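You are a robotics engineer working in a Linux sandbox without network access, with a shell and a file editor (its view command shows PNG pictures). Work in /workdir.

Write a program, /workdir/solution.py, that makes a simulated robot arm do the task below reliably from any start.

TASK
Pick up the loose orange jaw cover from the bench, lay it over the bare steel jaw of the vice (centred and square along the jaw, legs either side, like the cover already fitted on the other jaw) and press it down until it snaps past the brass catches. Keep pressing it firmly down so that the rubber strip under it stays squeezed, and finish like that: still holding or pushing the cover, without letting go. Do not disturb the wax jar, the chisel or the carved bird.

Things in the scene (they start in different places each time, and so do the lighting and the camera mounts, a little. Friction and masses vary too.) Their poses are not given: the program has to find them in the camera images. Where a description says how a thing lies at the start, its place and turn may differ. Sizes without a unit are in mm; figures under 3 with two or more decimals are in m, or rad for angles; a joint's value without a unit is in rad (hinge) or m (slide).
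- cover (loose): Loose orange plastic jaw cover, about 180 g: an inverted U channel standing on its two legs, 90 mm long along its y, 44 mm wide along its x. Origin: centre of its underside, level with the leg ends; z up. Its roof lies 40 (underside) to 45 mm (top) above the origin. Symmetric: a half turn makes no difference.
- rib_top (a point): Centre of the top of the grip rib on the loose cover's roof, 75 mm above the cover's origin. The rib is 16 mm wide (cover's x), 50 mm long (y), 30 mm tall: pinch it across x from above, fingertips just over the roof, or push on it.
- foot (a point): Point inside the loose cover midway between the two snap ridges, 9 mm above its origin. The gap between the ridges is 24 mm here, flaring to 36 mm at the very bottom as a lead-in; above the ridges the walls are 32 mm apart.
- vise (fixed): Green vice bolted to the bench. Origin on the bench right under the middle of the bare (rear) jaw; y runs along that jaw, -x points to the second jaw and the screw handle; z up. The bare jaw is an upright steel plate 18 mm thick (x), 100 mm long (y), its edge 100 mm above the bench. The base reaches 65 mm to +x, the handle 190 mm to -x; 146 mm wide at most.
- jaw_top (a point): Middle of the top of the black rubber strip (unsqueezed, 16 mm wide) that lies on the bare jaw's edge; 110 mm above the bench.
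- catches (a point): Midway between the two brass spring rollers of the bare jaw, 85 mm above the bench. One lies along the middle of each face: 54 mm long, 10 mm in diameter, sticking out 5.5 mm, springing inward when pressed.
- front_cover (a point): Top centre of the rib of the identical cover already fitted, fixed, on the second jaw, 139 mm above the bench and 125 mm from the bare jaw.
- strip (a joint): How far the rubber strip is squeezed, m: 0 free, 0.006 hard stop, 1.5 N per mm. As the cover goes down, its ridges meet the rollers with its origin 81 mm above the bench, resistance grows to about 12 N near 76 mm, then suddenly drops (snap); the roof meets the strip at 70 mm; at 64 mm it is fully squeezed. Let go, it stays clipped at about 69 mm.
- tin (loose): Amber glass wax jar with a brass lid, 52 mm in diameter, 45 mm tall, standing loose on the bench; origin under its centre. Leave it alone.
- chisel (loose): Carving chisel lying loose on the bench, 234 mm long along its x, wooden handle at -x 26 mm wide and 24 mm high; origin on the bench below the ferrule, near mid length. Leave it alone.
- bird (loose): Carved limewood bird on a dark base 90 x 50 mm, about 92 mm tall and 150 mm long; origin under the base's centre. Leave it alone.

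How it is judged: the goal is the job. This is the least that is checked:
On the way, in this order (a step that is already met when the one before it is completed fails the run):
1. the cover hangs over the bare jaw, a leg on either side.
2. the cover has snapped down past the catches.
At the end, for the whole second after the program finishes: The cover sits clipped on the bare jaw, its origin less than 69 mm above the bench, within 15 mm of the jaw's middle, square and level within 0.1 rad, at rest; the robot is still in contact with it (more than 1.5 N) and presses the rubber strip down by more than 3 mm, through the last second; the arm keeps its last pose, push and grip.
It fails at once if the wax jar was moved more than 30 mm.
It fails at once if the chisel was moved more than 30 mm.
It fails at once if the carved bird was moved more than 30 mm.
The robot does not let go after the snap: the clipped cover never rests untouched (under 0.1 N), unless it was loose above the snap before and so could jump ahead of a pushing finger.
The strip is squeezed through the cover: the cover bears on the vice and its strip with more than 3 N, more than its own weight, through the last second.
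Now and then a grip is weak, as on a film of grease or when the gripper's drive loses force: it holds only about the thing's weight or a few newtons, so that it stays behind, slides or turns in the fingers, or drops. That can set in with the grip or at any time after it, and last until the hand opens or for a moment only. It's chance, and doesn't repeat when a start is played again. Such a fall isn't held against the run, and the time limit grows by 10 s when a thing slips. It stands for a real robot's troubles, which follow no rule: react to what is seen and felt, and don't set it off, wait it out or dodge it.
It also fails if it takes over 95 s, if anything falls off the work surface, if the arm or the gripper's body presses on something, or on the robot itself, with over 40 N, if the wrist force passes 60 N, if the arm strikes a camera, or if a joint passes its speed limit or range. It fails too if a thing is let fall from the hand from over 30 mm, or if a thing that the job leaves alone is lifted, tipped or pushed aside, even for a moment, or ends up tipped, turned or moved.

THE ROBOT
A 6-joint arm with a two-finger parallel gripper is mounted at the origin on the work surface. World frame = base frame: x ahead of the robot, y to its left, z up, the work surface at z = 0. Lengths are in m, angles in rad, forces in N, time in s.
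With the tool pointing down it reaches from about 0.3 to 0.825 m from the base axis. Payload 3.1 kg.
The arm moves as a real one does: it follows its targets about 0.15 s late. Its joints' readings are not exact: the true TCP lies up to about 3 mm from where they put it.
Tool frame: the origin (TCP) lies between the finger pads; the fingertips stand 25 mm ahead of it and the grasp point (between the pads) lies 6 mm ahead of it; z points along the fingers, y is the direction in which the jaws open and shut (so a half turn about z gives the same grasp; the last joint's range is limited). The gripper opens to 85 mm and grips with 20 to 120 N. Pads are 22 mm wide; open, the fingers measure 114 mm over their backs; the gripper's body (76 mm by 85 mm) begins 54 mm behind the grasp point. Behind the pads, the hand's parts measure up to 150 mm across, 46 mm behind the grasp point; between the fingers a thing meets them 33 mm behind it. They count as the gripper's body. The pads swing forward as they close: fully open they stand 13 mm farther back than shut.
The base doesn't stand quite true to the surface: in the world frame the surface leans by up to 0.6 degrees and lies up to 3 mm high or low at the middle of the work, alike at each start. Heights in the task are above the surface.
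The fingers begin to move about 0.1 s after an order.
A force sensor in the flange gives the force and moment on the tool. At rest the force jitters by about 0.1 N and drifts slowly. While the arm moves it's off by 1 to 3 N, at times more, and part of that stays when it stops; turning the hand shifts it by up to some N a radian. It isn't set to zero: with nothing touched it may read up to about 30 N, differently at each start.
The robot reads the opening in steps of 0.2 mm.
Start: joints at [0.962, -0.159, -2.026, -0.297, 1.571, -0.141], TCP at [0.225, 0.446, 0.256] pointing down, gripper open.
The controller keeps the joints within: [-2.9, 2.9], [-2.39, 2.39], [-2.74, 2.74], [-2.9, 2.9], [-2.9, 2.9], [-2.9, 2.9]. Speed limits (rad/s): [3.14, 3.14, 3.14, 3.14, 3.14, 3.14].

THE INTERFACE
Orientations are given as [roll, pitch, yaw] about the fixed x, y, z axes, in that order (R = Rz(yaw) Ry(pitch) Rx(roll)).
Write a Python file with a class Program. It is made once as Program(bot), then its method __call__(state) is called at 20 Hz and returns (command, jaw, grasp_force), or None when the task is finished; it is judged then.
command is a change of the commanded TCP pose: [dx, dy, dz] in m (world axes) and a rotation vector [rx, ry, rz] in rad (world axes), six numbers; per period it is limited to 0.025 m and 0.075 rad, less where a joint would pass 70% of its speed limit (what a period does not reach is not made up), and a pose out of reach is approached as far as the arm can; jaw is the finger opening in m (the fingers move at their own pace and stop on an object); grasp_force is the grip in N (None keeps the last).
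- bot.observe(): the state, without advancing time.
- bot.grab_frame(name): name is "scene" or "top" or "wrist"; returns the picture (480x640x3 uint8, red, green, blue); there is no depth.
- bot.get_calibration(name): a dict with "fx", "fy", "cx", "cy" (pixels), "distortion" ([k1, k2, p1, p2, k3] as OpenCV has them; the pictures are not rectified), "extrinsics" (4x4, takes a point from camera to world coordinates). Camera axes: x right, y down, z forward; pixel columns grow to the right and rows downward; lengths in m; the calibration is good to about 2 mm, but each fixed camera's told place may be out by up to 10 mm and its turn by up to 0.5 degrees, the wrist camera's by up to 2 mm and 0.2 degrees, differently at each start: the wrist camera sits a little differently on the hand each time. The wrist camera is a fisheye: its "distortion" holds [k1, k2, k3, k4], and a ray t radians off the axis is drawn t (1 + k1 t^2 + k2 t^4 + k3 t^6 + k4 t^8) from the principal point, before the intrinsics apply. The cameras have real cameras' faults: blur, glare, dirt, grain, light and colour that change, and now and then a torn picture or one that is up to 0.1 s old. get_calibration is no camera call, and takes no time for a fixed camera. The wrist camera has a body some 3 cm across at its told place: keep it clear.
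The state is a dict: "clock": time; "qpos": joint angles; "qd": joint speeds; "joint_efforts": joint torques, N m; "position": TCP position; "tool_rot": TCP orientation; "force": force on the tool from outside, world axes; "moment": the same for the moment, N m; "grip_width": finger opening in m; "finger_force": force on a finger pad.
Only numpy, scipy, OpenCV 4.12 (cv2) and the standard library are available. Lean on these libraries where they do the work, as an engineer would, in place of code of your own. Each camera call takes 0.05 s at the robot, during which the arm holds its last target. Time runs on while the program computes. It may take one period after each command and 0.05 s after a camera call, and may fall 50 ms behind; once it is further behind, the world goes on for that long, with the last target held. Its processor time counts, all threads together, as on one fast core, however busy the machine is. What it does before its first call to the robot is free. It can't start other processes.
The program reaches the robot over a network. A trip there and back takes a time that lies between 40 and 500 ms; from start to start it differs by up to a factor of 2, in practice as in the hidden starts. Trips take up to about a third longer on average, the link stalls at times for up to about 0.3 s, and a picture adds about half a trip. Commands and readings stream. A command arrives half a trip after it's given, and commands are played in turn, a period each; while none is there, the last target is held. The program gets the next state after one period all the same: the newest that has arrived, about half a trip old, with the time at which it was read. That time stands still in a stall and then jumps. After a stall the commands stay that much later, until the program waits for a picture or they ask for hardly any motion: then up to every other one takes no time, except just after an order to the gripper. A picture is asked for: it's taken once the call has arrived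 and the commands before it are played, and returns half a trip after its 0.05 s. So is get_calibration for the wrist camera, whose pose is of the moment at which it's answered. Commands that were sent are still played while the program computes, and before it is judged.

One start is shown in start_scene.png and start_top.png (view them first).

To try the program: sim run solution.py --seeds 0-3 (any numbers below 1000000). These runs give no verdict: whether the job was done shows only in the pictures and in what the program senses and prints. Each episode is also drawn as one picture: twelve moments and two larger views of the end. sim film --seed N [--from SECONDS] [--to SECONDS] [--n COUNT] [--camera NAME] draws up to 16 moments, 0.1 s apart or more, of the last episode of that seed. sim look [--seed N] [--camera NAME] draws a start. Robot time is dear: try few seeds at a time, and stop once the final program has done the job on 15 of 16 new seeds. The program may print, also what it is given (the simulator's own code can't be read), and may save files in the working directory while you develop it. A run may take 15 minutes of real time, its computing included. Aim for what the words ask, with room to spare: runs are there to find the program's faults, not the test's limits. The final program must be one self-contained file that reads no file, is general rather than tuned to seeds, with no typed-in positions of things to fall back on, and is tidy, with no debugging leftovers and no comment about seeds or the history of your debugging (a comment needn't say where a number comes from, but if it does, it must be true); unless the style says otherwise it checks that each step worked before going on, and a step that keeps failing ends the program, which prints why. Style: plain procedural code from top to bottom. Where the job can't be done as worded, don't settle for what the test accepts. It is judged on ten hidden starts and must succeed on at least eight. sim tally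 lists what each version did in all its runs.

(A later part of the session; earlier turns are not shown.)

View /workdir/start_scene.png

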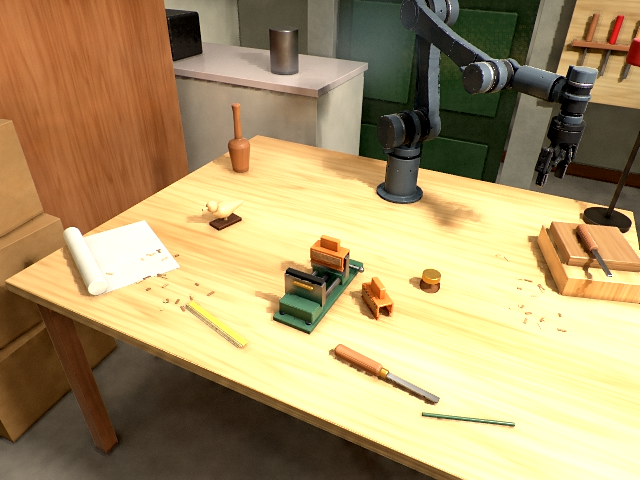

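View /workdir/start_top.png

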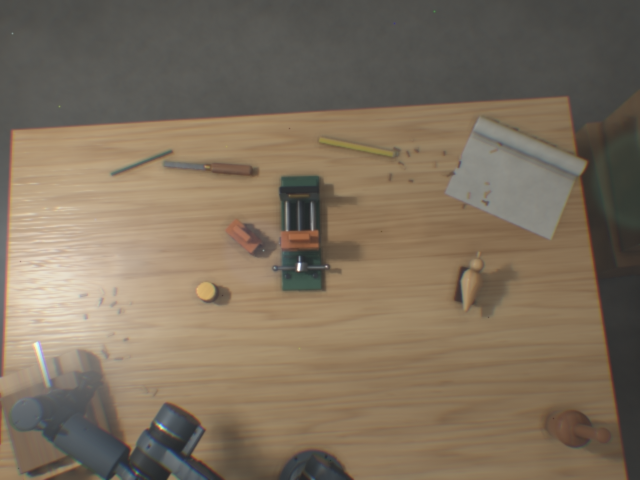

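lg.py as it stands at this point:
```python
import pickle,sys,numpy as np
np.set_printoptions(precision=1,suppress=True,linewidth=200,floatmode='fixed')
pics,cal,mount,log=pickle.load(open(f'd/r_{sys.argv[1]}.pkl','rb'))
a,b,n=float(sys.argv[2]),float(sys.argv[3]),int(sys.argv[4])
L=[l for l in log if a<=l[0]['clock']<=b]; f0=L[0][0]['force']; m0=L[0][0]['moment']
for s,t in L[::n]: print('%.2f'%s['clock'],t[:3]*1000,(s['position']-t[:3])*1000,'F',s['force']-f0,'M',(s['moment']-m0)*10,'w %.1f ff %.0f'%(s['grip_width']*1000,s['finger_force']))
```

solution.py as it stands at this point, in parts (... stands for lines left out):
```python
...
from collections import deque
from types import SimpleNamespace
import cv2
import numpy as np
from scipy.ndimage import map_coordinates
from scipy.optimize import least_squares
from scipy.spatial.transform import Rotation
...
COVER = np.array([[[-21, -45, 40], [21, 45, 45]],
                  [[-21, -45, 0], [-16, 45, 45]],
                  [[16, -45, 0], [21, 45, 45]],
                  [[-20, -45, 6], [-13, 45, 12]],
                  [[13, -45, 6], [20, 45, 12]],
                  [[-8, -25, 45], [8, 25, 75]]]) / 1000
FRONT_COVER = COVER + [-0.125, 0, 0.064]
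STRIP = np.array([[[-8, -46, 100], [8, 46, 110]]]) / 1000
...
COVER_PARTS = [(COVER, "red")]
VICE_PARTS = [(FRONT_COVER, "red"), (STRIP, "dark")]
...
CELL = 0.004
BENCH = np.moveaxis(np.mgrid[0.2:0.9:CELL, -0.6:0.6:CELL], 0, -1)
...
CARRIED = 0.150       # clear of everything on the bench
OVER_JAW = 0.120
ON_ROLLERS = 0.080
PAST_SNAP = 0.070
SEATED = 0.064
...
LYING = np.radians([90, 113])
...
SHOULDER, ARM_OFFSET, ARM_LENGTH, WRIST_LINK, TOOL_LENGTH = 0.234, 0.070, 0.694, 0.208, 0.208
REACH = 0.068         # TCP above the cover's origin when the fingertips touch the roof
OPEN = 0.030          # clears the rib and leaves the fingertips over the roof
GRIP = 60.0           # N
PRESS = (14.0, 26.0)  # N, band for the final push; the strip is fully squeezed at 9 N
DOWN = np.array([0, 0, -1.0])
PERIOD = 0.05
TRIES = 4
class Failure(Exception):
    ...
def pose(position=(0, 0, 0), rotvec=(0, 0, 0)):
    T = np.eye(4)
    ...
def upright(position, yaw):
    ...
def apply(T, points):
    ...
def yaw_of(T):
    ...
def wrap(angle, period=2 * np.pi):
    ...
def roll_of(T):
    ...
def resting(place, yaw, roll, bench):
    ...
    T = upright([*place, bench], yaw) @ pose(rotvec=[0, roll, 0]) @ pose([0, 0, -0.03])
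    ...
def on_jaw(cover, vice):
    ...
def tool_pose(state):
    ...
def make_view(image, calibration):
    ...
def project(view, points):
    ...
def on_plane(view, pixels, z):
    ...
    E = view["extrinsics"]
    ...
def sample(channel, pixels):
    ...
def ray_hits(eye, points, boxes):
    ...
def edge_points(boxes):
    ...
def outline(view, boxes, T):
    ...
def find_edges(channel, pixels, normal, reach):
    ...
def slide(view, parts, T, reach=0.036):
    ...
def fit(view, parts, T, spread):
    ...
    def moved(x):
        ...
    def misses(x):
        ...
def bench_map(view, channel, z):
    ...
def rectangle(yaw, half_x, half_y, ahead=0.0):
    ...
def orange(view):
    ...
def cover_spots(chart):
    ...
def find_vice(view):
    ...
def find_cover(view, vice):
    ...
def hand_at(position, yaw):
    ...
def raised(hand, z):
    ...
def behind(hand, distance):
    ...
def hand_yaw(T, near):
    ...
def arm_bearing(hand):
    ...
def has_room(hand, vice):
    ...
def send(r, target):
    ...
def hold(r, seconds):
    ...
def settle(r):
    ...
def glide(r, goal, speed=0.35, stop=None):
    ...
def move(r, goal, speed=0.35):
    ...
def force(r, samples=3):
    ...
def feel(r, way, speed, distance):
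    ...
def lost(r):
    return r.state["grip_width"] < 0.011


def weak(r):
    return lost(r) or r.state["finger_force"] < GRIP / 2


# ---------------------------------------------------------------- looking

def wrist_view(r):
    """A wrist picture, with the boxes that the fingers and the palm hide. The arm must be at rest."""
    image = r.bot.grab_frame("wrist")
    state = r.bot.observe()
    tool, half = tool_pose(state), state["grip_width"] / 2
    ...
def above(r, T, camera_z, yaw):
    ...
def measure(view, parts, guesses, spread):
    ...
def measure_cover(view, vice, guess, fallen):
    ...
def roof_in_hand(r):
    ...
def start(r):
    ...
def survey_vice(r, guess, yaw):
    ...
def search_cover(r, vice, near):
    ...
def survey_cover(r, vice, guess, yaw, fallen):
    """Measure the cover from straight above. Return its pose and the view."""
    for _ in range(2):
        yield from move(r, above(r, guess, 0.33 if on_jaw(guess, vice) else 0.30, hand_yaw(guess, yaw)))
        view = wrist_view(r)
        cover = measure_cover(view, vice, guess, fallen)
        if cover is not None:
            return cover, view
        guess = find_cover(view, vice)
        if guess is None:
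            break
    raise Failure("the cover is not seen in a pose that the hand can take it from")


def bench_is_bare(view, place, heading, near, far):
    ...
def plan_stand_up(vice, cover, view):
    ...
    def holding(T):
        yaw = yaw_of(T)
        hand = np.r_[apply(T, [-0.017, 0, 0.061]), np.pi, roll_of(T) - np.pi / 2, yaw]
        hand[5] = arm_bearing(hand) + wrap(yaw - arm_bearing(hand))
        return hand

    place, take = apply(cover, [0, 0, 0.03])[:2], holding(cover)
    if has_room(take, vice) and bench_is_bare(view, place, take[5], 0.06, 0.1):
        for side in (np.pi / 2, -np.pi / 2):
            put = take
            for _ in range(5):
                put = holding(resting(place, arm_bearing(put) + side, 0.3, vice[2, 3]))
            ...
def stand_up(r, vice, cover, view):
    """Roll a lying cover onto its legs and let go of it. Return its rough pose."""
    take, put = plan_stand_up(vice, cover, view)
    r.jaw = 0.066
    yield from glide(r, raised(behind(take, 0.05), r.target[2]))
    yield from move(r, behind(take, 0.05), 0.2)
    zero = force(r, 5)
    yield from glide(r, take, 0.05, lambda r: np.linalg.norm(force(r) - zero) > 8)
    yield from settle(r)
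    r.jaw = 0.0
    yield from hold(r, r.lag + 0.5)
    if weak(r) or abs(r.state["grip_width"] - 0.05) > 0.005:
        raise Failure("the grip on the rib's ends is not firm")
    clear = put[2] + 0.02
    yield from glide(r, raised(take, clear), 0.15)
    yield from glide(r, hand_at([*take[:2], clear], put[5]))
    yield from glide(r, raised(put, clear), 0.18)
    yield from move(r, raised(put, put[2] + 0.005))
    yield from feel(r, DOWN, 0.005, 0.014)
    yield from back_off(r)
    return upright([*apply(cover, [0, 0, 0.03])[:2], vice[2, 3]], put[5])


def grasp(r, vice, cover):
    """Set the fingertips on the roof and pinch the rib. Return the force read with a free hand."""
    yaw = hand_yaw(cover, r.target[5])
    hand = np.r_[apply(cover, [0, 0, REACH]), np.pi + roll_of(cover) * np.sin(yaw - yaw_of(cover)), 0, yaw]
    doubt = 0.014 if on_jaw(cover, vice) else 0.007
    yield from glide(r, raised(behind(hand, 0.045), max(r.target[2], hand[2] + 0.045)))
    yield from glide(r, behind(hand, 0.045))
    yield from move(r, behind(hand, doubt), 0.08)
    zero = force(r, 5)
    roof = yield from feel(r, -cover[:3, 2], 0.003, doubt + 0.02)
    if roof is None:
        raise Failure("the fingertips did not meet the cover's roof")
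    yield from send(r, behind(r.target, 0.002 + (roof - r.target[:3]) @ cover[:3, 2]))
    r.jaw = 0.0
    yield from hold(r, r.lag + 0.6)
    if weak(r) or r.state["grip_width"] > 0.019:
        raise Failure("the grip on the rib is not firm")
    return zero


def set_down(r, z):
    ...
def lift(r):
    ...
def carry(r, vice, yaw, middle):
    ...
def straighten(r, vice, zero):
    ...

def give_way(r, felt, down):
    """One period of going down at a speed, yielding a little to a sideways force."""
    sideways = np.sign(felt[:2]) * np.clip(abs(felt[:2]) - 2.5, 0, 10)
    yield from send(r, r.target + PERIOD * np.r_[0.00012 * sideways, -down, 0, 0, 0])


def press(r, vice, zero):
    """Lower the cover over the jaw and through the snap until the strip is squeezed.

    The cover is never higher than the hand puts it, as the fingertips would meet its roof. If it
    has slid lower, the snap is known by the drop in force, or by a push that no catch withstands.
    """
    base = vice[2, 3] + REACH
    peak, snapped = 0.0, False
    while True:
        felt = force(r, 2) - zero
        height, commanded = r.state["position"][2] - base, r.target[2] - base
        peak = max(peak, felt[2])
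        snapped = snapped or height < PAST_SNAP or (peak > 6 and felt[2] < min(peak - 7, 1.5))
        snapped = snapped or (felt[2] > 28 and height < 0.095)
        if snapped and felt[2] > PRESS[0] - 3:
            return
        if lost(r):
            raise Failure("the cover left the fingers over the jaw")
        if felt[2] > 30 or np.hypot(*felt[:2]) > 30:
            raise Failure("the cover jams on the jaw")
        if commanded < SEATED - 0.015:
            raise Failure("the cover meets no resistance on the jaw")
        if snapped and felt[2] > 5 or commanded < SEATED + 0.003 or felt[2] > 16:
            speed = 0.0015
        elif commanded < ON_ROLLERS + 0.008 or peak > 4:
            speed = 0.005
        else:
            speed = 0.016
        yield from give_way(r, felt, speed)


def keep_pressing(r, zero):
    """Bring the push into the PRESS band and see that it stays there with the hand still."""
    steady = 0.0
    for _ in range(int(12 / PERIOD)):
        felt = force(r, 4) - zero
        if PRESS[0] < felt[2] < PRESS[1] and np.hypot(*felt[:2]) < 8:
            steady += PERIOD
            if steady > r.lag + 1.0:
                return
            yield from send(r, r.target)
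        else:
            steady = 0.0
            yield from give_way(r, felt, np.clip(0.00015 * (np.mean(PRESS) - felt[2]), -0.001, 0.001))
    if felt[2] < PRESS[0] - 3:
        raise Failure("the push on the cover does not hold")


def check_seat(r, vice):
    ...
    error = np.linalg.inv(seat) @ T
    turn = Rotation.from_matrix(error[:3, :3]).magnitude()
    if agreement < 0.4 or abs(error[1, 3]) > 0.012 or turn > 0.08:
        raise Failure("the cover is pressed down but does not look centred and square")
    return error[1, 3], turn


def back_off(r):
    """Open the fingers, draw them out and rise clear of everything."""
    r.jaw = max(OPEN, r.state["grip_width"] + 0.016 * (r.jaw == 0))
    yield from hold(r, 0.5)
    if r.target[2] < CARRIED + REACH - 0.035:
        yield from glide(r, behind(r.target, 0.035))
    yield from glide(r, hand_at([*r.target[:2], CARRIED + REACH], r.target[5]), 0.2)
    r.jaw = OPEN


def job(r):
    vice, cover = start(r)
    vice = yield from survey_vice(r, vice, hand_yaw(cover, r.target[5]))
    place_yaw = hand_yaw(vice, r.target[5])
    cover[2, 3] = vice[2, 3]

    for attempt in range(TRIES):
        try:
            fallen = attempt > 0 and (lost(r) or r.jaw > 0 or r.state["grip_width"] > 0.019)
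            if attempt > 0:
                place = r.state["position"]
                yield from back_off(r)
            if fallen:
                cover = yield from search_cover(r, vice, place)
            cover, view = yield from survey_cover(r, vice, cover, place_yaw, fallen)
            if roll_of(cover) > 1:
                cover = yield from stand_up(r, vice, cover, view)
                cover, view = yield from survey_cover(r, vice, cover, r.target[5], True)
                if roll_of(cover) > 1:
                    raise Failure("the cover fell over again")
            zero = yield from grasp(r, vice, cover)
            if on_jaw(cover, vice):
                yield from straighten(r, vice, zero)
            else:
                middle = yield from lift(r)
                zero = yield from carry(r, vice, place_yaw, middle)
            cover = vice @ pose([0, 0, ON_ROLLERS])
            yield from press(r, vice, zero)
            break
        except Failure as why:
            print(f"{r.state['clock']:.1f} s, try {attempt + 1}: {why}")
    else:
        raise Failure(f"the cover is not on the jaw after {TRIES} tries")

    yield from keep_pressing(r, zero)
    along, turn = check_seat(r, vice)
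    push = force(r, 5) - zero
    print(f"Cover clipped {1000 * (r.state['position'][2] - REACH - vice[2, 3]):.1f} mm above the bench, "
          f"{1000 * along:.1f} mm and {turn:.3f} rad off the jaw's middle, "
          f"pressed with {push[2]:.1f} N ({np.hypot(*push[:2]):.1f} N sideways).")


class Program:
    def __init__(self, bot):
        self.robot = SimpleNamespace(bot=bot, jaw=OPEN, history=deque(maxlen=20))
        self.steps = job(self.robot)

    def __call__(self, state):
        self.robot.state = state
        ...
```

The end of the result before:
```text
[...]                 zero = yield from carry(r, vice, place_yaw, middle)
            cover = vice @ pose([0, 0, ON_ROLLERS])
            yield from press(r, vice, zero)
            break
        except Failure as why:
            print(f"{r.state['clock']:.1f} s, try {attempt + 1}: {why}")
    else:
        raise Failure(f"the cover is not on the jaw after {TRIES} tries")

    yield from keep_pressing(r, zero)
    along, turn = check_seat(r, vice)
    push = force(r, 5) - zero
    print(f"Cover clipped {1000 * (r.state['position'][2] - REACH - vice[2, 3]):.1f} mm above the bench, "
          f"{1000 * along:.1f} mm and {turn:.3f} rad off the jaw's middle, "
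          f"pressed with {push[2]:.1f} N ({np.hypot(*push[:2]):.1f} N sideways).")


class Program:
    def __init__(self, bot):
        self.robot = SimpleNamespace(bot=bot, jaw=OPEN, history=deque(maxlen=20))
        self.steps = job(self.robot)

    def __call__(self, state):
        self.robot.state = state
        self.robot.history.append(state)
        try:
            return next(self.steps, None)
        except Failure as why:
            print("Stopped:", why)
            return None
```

```bash
cd /workdir; python3 lg.py 18876 53.2 56.4 2; echo; python3 lg.py 18876 66 69.5 2
```

```text
53.23 [354.7 306.5  66.1] [0.0 0.1 2.2] F [0.0 0.0 0.0] M [0.0 0.0 0.0] w 30.1 ff 0
53.30 [354.7 306.5  65.8] [-0.0  0.2  2.2] F [ 0.1 -0.8 -0.1] M [ 0.1 -0.1  0.0] w 30.1 ff 0
53.41 [354.7 306.5  65.5] [-0.1  0.2  2.2] F [ 0.0 -0.2  0.5] M [ 0.1 -0.0  0.0] w 30.1 ff 0
53.51 [354.7 306.5  65.2] [-0.1  0.2  2.2] F [-0.5 -0.2  0.7] M [0.1 0.1 0.0] w 30.1 ff 0
53.58 [354.7 306.5  64.9] [-0.1  0.2  2.3] F [-0.2 -0.2  0.3] M [ 0.1 -0.0 -0.1] w 30.1 ff 0
53.58 [354.7 306.5  64.6] [-0.1  0.2  2.6] F [-0.2 -0.2  0.3] M [ 0.1 -0.0 -0.1] w 30.1 ff 0
53.83 [354.7 306.5  64.3] [0.3 0.4 2.7] F [-1.5 -1.1  4.4] M [-2.7  2.3 -0.1] w 30.1 ff 2
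53.92 [354.7 306.5  68.9] [ 0.5  0.5 -2.0] F [-2.0 -1.5  6.2] M [-3.6  3.2 -0.2] w 30.1 ff 3
54.02 [354.7 306.5  68.9] [ 0.6  0.6 -2.1] F [-2.3 -1.3  7.7] M [-4.0  3.8 -0.3] w 30.1 ff 4
54.08 [354.7 306.5  68.9] [ 0.7  0.7 -2.1] F [-2.5 -1.4  8.1] M [-4.3  3.8 -0.3] w 30.1 ff 4
54.17 [354.7 306.5  68.9] [ 0.8  0.7 -2.1] F [-2.8 -1.8  8.6] M [-4.5  4.1 -0.4] w 30.1 ff 4
54.31 [354.7 306.5  68.9] [ 1.0  0.8 -2.1] F [-3.1 -1.4  9.8] M [-5.0  4.9 -0.2] w 30.1 ff 5
54.40 [354.7 306.5  68.9] [ 1.1  0.9 -2.1] F [-3.2 -1.5 10.9] M [-5.3  5.3 -0.3] w 30.1 ff 6
54.50 [354.7 306.5  68.9] [ 1.3  1.1 -2.2] F [-3.4 -2.1 12.6] M [-5.8  5.9 -0.1] w 30.1 ff 6
54.50 [354.7 306.5  68.9] [ 1.3  1.1 -2.2] F [-3.4 -2.1 12.6] M [-5.8  5.9 -0.1] w 30.1 ff 6
54.60 [354.7 306.5  68.9] [ 1.5  1.2 -2.2] F [-3.6 -2.0 13.6] M [-5.9  6.3 -0.3] w 30.1 ff 7
54.81 [354.7 306.5  68.9] [-0.4  2.6 -1.1] F [-2.8  2.7  8.8] M [-0.9  2.8  0.5] w 15.6 ff 19
54.90 [354.7 306.5  68.9] [-0.9  2.6 -1.1] F [1.6 1.1 5.7] M [ 1.5 -3.3  0.2] w 15.0 ff 63
55.02 [354.7 306.5  68.9] [-1.1  2.4 -1.2] F [1.0 1.0 5.6] M [ 1.0 -1.6 -0.2] w 15.9 ff 14
55.12 [354.7 306.5  68.9] [-1.1  2.4 -1.3] F [0.6 0.9 5.5] M [ 0.8 -0.9 -0.2] w 15.9 ff 7
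55.23 [354.7 306.5  68.9] [-1.1  2.4 -1.2] F [0.5 0.6 5.1] M [ 0.8 -0.8 -0.2] w 15.9 ff 7
55.32 [354.7 306.5  68.9] [-1.1  2.4 -1.2] F [0.7 0.8 5.1] M [ 0.7 -0.7 -0.1] w 15.9 ff 7
55.42 [354.7 306.5  68.9] [-1.1  2.4 -1.2] F [0.7 0.9 5.6] M [ 0.6 -0.7 -0.1] w 15.9 ff 7
55.45 [354.7 306.5  68.9] [-1.1  2.4 -1.2] F [0.9 0.5 5.3] M [ 0.7 -0.7 -0.2] w 15.9 ff 7
55.55 [354.7 306.5  68.9] [-1.1  2.4 -1.2] F [0.8 0.8 5.5] M [ 0.7 -0.9 -0.2] w 15.9 ff 7
55.72 [354.7 306.5  69.8] [-1.1  2.4 -2.1] F [0.7 0.4 5.2] M [ 0.7 -0.9 -0.1] w 15.9 ff 7
55.77 [354.7 306.5  76.1] [-1.1  2.4 -8.5] F [1.0 0.4 5.4] M [ 0.7 -0.8 -0.2] w 15.9 ff 7
55.85 [354.7 306.5  86.4] [ -1.8   3.4 -18.8] F [-1.8  4.2  3.6] M [4.5 0.7 0.0] w 20.6 ff 2
56.02 [354.7 306.5  96.7] [ -3.7   3.8 -29.7] F [0.2 0.3 0.9] M [ 1.1 -0.7  0.1] w 31.9 ff 1
56.10 [354.7 306.5 103.1] [ -3.5   3.2 -36.1] F [-0.1 -0.3  0.2] M [ 0.2  0.1 -0.1] w 31.9 ff 0
56.20 [354.7 306.5 104.8] [ -2.5   2.1 -37.2] F [-0.1 -0.3 -0.6] M [0.1 0.0 0.0] w 31.9 ff 0
56.23 [354.7 306.5 111.6] [ -2.2   1.8 -43.9] F [ 0.3 -0.2 -0.1] M [ 0.1 -0.0  0.0] w 31.9 ff 0
56.30 [354.7 306.5 124.3] [ -1.7   1.2 -56.3] F [ 0.1  0.5 -0.7] M [ 0.0 -0.0  0.1] w 31.9 ff 0

66.10 [352.5 301.3  65.4] [0.1 0.0 2.3] F [0.0 0.0 0.0] M [0.0 0.0 0.0] w 30.1 ff 0
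66.18 [352.5 301.3  65.1] [0.1 0.0 2.4] F [-0.1  0.4  0.2] M [ 0.1 -0.2  0.0] w 30.1 ff 0
66.28 [352.5 301.3  64.8] [0.1 0.0 2.4] F [-0.1  0.3  0.4] M [-0.1 -0.1 -0.1] w 30.1 ff 0
66.34 [352.5 301.3  64.5] [0.1 0.0 2.5] F [-0.3  0.0  1.2] M [-0.8  0.4 -0.1] w 30.1 ff 0
66.44 [352.5 301.3  64.2] [0.3 0.1 2.8] F [-1.1 -0.2  2.7] M [-1.5  1.6 -0.2] w 30.1 ff 1
66.54 [352.5 301.3  69.0] [ 0.5  0.1 -2.0] F [-1.2 -0.5  4.4] M [-2.2  2.5 -0.2] w 30.1 ff 2
66.66 [352.5 301.3  69.0] [ 0.7  0.2 -2.1] F [-1.5 -0.8  6.8] M [-3.0  3.6 -0.3] w 30.1 ff 3
66.76 [352.5 301.3  69.0] [ 0.9  0.3 -2.1] F [-2.2 -0.8  7.7] M [-3.2  4.3 -0.3] w 30.1 ff 4
66.85 [352.5 301.3  69.0] [ 1.1  0.4 -2.2] F [-2.3 -1.1  9.2] M [-3.6  4.8 -0.3] w 30.1 ff 4
66.95 [352.5 301.3  69.0] [ 1.2  0.5 -2.2] F [-2.7 -1.4 10.5] M [-4.0  5.4 -0.2] w 30.1 ff 5
67.03 [352.5 301.3  69.0] [ 1.3  0.6 -2.2] F [-2.8 -1.6 11.4] M [-4.3  6.0 -0.5] w 30.1 ff 6
67.18 [352.5 301.3  69.0] [ 1.4  0.9 -2.2] F [-2.8 -2.0 13.4] M [-5.1  6.3 -0.4] w 30.1 ff 7
67.29 [352.5 301.3  69.0] [ 1.3  0.8 -2.1] F [1.2 0.9 6.0] M [ 0.6 -1.4 -0.2] w 30.1 ff 3
67.39 [352.5 301.3  69.0] [ 0.7  1.1 -1.4] F [1.3 2.6 5.5] M [ 2.7 -1.7  0.1] w 20.4 ff 3
67.49 [352.5 301.3  69.0] [ 0.4  0.8 -1.2] F [1.8 1.8 5.2] M [ 1.8 -3.0  0.1] w 15.0 ff 63
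67.58 [352.5 301.3  69.0] [ 0.4  0.7 -1.2] F [1.8 1.7 4.8] M [ 1.9 -3.3  0.2] w 15.0 ff 63
67.61 [352.5 301.3  69.0] [ 0.3  0.7 -1.2] F [2.0 1.4 4.8] M [ 1.6 -3.4  0.1] w 15.0 ff 63
67.71 [352.5 301.3  69.0] [ 0.3  0.7 -1.2] F [2.0 1.2 5.1] M [ 1.6 -3.5  0.2] w 15.0 ff 63
67.88 [352.5 301.3  69.3] [ 0.3  0.7 -1.5] F [2.1 1.4 4.8] M [ 1.8 -3.4  0.1] w 15.0 ff 63
68.79 [352.5 301.3  71.5] [ 0.3  0.7 -3.7] F [2.3 1.7 4.9] M [ 1.7 -3.6  0.1] w 15.0 ff 63
68.92 [352.5 301.3  75.4] [ 0.3  0.7 -7.6] F [2.2 1.6 5.0] M [ 1.8 -3.6  0.2] w 15.0 ff 63
69.03 [352.5 301.3  80.2] [  0.3   0.7 -12.4] F [2.0 1.5 5.1] M [ 1.7 -3.7  0.2] w 15.0 ff 63
69.13 [352.5 301.3  84.7] [  0.3   0.7 -16.9] F [2.5 1.6 5.0] M [ 1.6 -3.4  0.2] w 15.0 ff 63
69.16 [352.5 301.3  87.8] [  0.3   0.7 -20.0] F [2.1 1.3 4.8] M [ 1.7 -3.6  0.2] w 15.0 ff 63
69.24 [352.5 301.3  89.0] [  0.3   0.7 -21.2] F [2.2 1.8 5.0] M [ 1.7 -3.6  0.1] w 15.0 ff 63
69.43 [352.5 301.3  89.0] [  0.1   0.5 -21.2] F [2.1 1.3 4.6] M [ 1.7 -3.6  0.1] w 15.0 ff 62
```

```bash
cd /workdir; python3 - <<'E'
s=open('solution.py').read()
def rep(a,b):
    global s
    assert s.count(a)==1,a
    s=s.replace(a,b)
def cut(a,b,new):
    global s
    i=s.index(a); j=s.index(b,i); s=s[:i]+new+s[j:]
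cut("def back_off","def job","")
rep('''# ---------------------------------------------------------------- looking''','''def pinch(r, width):
    """Shut the fingers and check that they firmly hold something of a width."""
    r.jaw = 0.0
    for _ in range(int((r.lag + 1.5) / PERIOD)):
        if r.state["grip_width"] < width + 0.004:
            break
        yield from send(r, r.target)
    yield from hold(r, 0.4)
    if weak(r) or abs(r.state["grip_width"] - width) > 0.004:
        raise Failure("the grip on the rib is not firm")


def back_off(r):
    """Open the fingers, draw them out and rise clear of everything."""
    if r.jaw == 0:
        r.jaw = max(OPEN, r.state["grip_width"] + 0.016)
        yield from hold(r, 0.5)
    if r.target[2] < CARRIED + REACH - 0.035:
        yield from glide(r, behind(r.target, 0.035))
    yield from glide(r, hand_at([*r.target[:2], CARRIED + REACH], r.target[5]), 0.2)
    r.jaw = OPEN


# ---------------------------------------------------------------- looking''')
cut('''    r.jaw = 0.0
    yield from hold(r, r.lag + 0.5)''',"    clear = put","    yield from pinch(r, 0.05)\n")
cut('''    r.jaw = 0.0
    yield from hold(r, r.lag + 0.6)''',"    return zero","    yield from pinch(r, 0.016)\n")
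rep("    yield from send(r, behind(r.target, 0.002 +","    # Take back the overshoot, and the bit by which the pads swing forward as they shut.\n    yield from send(r, behind(r.target, 0.002 +")
rep('''    doubt = 0.014 if on_jaw(cover, vice) else 0.007
''','''    doubt = 0.014 if on_jaw(cover, vice) else 0.007  # about the roof's height
''')
cut("def press","def keep_pressing",'''def press(r, vice, zero):
    """Lower the cover over the jaw and through the snap until the strip is squeezed.

    The cover is never higher than the hand puts it, as the fingertips would meet its roof. If it
    has slid lower, the hand's height proves nothing: then push harder than the catches resist.
    """
    base = vice[2, 3] + REACH
    peak, force_dropped = 0.0, False
    while True:
        felt = force(r, 2) - zero
        push, height, commanded = felt[2], r.state["position"][2] - base, r.target[2] - base
        peak = max(peak, push)
        force_dropped = force_dropped or push < min(peak - 7, 1.5)
        if (height < PAST_SNAP and push > 11) or (height < ON_ROLLERS + 0.015 and push > 22):
            return
        if lost(r):
            raise Failure("the cover left the fingers over the jaw")
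        if push > 22 or np.hypot(*felt[:2]) > 30:
            raise Failure("the cover jams on the jaw")
        if commanded < SEATED - 0.015:
            raise Failure("the cover meets no resistance on the jaw")
        if commanded < SEATED + 0.003 or push > (5 if force_dropped else 16):
            speed = 0.0015  # the hard stop is near
        elif commanded < ON_ROLLERS + 0.008 or peak > 4:
            speed = 0.005
        else:
            speed = 0.016
        yield from give_way(r, felt, speed)


''')
cut("def job","class Program",'''def job(r):
    vice, cover = start(r)
    vice = yield from survey_vice(r, vice, hand_yaw(cover, r.target[5]))
    place_yaw = hand_yaw(vice, r.target[5])
    cover[2, 3] = vice[2, 3]

    for attempt in range(TRIES):
        retry = attempt > 0
        try:
            if retry:
                place, between_fingers = r.state["position"], abs(r.state["grip_width"] - 0.016) < 0.004
                yield from back_off(r)
                if not between_fingers:
                    cover = yield from search_cover(r, vice, place)
            cover, view = yield from survey_cover(r, vice, cover, place_yaw, retry)
            if roll_of(cover) > 1:
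                cover = yield from stand_up(r, vice, cover, view)
                cover, view = yield from survey_cover(r, vice, cover, r.target[5], True)
                if roll_of(cover) > 1:
                    raise Failure("the cover fell over again")
            zero = yield from grasp(r, vice, cover)
            if on_jaw(cover, vice):
                yield from straighten(r, vice, zero)
            else:
                middle = yield from lift(r)
                zero = yield from carry(r, vice, place_yaw, middle)
            cover = vice @ pose([0, 0, ON_ROLLERS])
            yield from press(r, vice, zero)
            break
        except Failure as why:
            print(f"{r.state['clock']:.1f} s, try {attempt + 1}: {why}")
    else:
        raise Failure(f"the cover is not on the jaw after {TRIES} tries")

    yield from keep_pressing(r, zero)
    along, turn = check_seat(r, vice)
    felt = force(r, 5) - zero
    height = r.state["position"][2] - REACH - vice[2, 3]
    print(f"Cover clipped, {1000 * along:.1f} mm and {turn:.3f} rad off the jaw's middle, "
          f"pressed with {felt[2]:.1f} N ({np.hypot(*felt[:2]):.1f} N sideways); "
          f"the hand puts it {1000 * height:.1f} mm above the bench.")


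''')
rep('''    """Measure the cover from straight above. Return''','''    """Measure the cover from straight above; fallen allows for a lying one. Return''')
rep("        yaw = yaw_of(T)\n        hand = np.r_[apply(T, [-0.017, 0, 0.061]), np.pi, roll_of(T) - np.pi / 2, yaw]\n        hand[5] = arm_bearing(hand) + wrap(yaw - arm_bearing(hand))","        hand = np.r_[apply(T, [-0.017, 0, 0.061]), np.pi, roll_of(T) - np.pi / 2, yaw_of(T)]\n        hand[5] = arm_bearing(hand) + wrap(hand[5] - arm_bearing(hand))")
rep("            for _ in range(5):\n                put =","            for _ in range(5):  # the arm's bearing depends on the pose in turn\n                put =")
open('solution.py','w').write(s)
E
python3 -m pyflakes solution.py 2>/dev/null; awk 'length>118' solution.py; sed -n 1,125p solution.py; sim run solution.py --seeds 200-207
```

```text
"""Clip the loose jaw cover onto the bare jaw of the vice and keep it pressed down.

The top camera finds the vice and the cover roughly, the wrist camera measures them by fitting
their outlines, and the force sensor guides every contact. The steps are generators that yield
one command a period; job() at the bottom runs them in order. Lengths are in m.
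"""
from collections import deque
from types import SimpleNamespace

import cv2
import numpy as np
from scipy.ndimage import map_coordinates
from scipy.optimize import least_squares
from scipy.spatial.transform import Rotation

cv2.setNumThreads(1)

# Shapes are lists of boxes (low corner, high corner) in the thing's own frame.
# Of the cover only the orange body is drawn, without the facings on its sides.
COVER = np.array([[[-21, -45, 40], [21, 45, 45]],
                  [[-21, -45, 0], [-16, 45, 45]],
                  [[16, -45, 0], [21, 45, 45]],
                  [[-20, -45, 6], [-13, 45, 12]],
                  [[13, -45, 6], [20, 45, 12]],
                  [[-8, -25, 45], [8, 25, 75]]]) / 1000
FRONT_COVER = COVER + [-0.125, 0, 0.064]
STRIP = np.array([[[-8, -46, 100], [8, 46, 110]]]) / 1000
# What is fitted to a picture: shapes, each with the channel in which it stands out.
COVER_PARTS = [(COVER, "red")]
VICE_PARTS = [(FRONT_COVER, "red"), (STRIP, "dark")]

# The grid on which things are searched for: world x and y of each cell, over the arm's reach.
CELL = 0.004
BENCH = np.moveaxis(np.mgrid[0.2:0.9:CELL, -0.6:0.6:CELL], 0, -1)

# Heights of the cover's origin above the bench.
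CARRIED = 0.150       # clear of everything on the bench
OVER_JAW = 0.120
ON_ROLLERS = 0.080
PAST_SNAP = 0.070
SEATED = 0.064

# The rolls at which a fallen cover comes to lie: flat on its side, or on its rib and roof edge.
LYING = np.radians([90, 113])

# The arm's build, fitted to its joint and TCP readings.
SHOULDER, ARM_OFFSET, ARM_LENGTH, WRIST_LINK, TOOL_LENGTH = 0.234, 0.070, 0.694, 0.208, 0.208

REACH = 0.068         # TCP above the cover's origin when the fingertips touch the roof
OPEN = 0.030          # clears the rib and leaves the fingertips over the roof
GRIP = 60.0           # N
PRESS = (14.0, 26.0)  # N, band for the final push; the strip is fully squeezed at 9 N
DOWN = np.array([0, 0, -1.0])
PERIOD = 0.05
TRIES = 4


class Failure(Exception):
    """A step did not work; the text says why."""


# ---------------------------------------------------------------- geometry

def pose(position=(0, 0, 0), rotvec=(0, 0, 0)):
    T = np.eye(4)
    T[:3, :3] = Rotation.from_rotvec(rotvec).as_matrix()
    T[:3, 3] = position
    return T


def upright(position, yaw):
    return pose(position, [0, 0, yaw])


def apply(T, points):
    return np.asarray(points) @ T[:3, :3].T + T[:3, 3]


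def yaw_of(T):
    return np.arctan2(-T[0, 1], T[1, 1])


def wrap(angle, period=2 * np.pi):
    return (angle + period / 2) % period - period / 2


def roll_of(T):
    """How far a cover is rolled about its long axis."""
    return np.arctan2(-T[2, 0], T[2, 2])


def resting(place, yaw, roll, bench):
    """The pose of a cover that rests on the bench with its middle over a place."""
    T = upright([*place, bench], yaw) @ pose(rotvec=[0, roll, 0]) @ pose([0, 0, -0.03])
    T[2, 3] += bench - apply(T, edge_points(COVER)[0])[:, 2].min()
    return T


def on_jaw(cover, vice):
    return cover[2, 3] - vice[2, 3] > SEATED - 0.005


def tool_pose(state):
    return pose(state["position"], Rotation.from_euler("xyz", state["tool_rot"]).as_rotvec())


# ---------------------------------------------------------------- vision

def make_view(image, calibration):
    """A picture as channels in which the things stand out from the bench, with its camera."""
    c = calibration
    smooth = cv2.GaussianBlur(image.astype(np.float32), (0, 0), 1.0) + 4
    grey = smooth.mean(axis=2)
    red, yellow = np.log(smooth[..., 0] / smooth[..., 1]), np.log(smooth[..., 1] / smooth[..., 2])
    middle = np.s_[120:340, 120:520]
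    return dict(c, red=red - np.median(red[middle]), yellow=yellow, dark=-grey / np.median(grey[middle]),
                lens=cv2.fisheye if len(c["distortion"]) == 4 else cv2,
                K=np.array([[c["fx"], 0, c["cx"]], [0, c["fy"], c["cy"]], [0, 0, 1]]))


def project(view, points):
    """Pixels of world points."""
    p = apply(np.linalg.inv(view["extrinsics"]), points).reshape(-1, 1, 3)
    return view["lens"].projectPoints(p, np.zeros(3), np.zeros(3), view["K"], view["distortion"])[0][:, 0]

seed 200: ran (38.47 s, 0.73 s of it while the program computed)
  peaks (forces smoothed over 0.04 s; joint_speed as a share of its limit): {'wrist_N': 19.76, 'joint_speed': 0.28}
  printed:
    Cover clipped, 1.4 mm and 0.020 rad off the jaw's middle, pressed with 18.8 N (7.9 N sideways); the hand puts it 66.6 mm above the bench.
seed 201: ran (38.37 s, 0.55 s of it while the program computed)
  peaks (forces smoothed over 0.04 s; joint_speed as a share of its limit): {'wrist_N': 22.81, 'joint_speed': 0.3}
  printed:
    Cover clipped, 1.3 mm and 0.014 rad off the jaw's middle, pressed with 23.0 N (7.2 N sideways); the hand puts it 66.3 mm above the bench.
seed 202: ran (37.87 s, 0.88 s of it while the program computed)
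  peaks (forces smoothed over 0.04 s; joint_speed as a share of its limit): {'wrist_N': 22.45, 'joint_speed': 0.32}
  printed:
    Cover clipped, 1.0 mm and 0.014 rad off the jaw's middle, pressed with 23.5 N (6.7 N sideways); the hand puts it 68.4 mm above the bench.
seed 203: ran (41.75 s, 1.08 s of it while the program computed)
  peaks (forces smoothed over 0.04 s; joint_speed as a share of its limit): {'wrist_N': 23.19, 'joint_speed': 0.29}
  printed:
    Cover clipped, 0.4 mm and 0.005 rad off the jaw's middle, pressed with 23.0 N (6.8 N sideways); the hand puts it 66.8 mm above the bench.
seed 204: ran (40.13 s, 0.58 s of it while the program computed)
  peaks (forces smoothed over 0.04 s; joint_speed as a share of its limit): {'wrist_N': 20.84, 'joint_speed': 0.28}
  printed:
    Cover clipped, 2.2 mm and 0.002 rad off the jaw's middle, pressed with 21.4 N (7.2 N sideways); the hand puts it 65.6 mm above the bench.
seed 205: ran (44.69 s, 0.92 s of it while the program computed)
  peaks (forces smoothed over 0.04 s; joint_speed as a share of its limit): {'wrist_N': 24.38, 'joint_speed': 0.32}
  printed:
    Cover clipped, 1.1 mm and 0.018 rad off the jaw's middle, pressed with 22.3 N (3.0 N sideways); the hand puts it 65.1 mm above the bench.
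seed 206: ran (39.26 s, 0.52 s of it while the program computed)
  peaks (forces smoothed over 0.04 s; joint_speed as a share of its limit): {'wrist_N': 17.05, 'joint_speed': 0.3}
  printed:
    Cover clipped, 1.5 mm and 0.010 rad off the jaw's middle, pressed with 17.1 N (7.7 N sideways); the hand puts it 64.8 mm above the bench.
seed 207: ran (43.4 s, 0.94 s of it while the program computed)
  peaks (forces smoothed over 0.04 s; joint_speed as a share of its limit): {'wrist_N': 24.52, 'joint_speed': 0.28}
  printed:
    Cover clipped, 2.1 mm and 0.013 rad off the jaw's middle, pressed with 25.2 N (6.8 N sideways); the hand puts it 63.4 mm above the bench.
seed 200 drawn, picture: /workdir/pics/film_46_200.png
seed 201 drawn, picture: /workdir/pics/film_46_201.png
seed 202 drawn, picture: /workdir/pics/film_46_202.png
seed 203 drawn, picture: /workdir/pics/film_46_203.png
seed 204 drawn, picture: /workdir/pics/film_46_204.png
seed 205 drawn, picture: /workdir/pics/film_46_205.png
seed 206 drawn, picture: /workdir/pics/film_46_206.png
seed 207 drawn, picture: /workdir/pics/film_46_207.png
8 run
```

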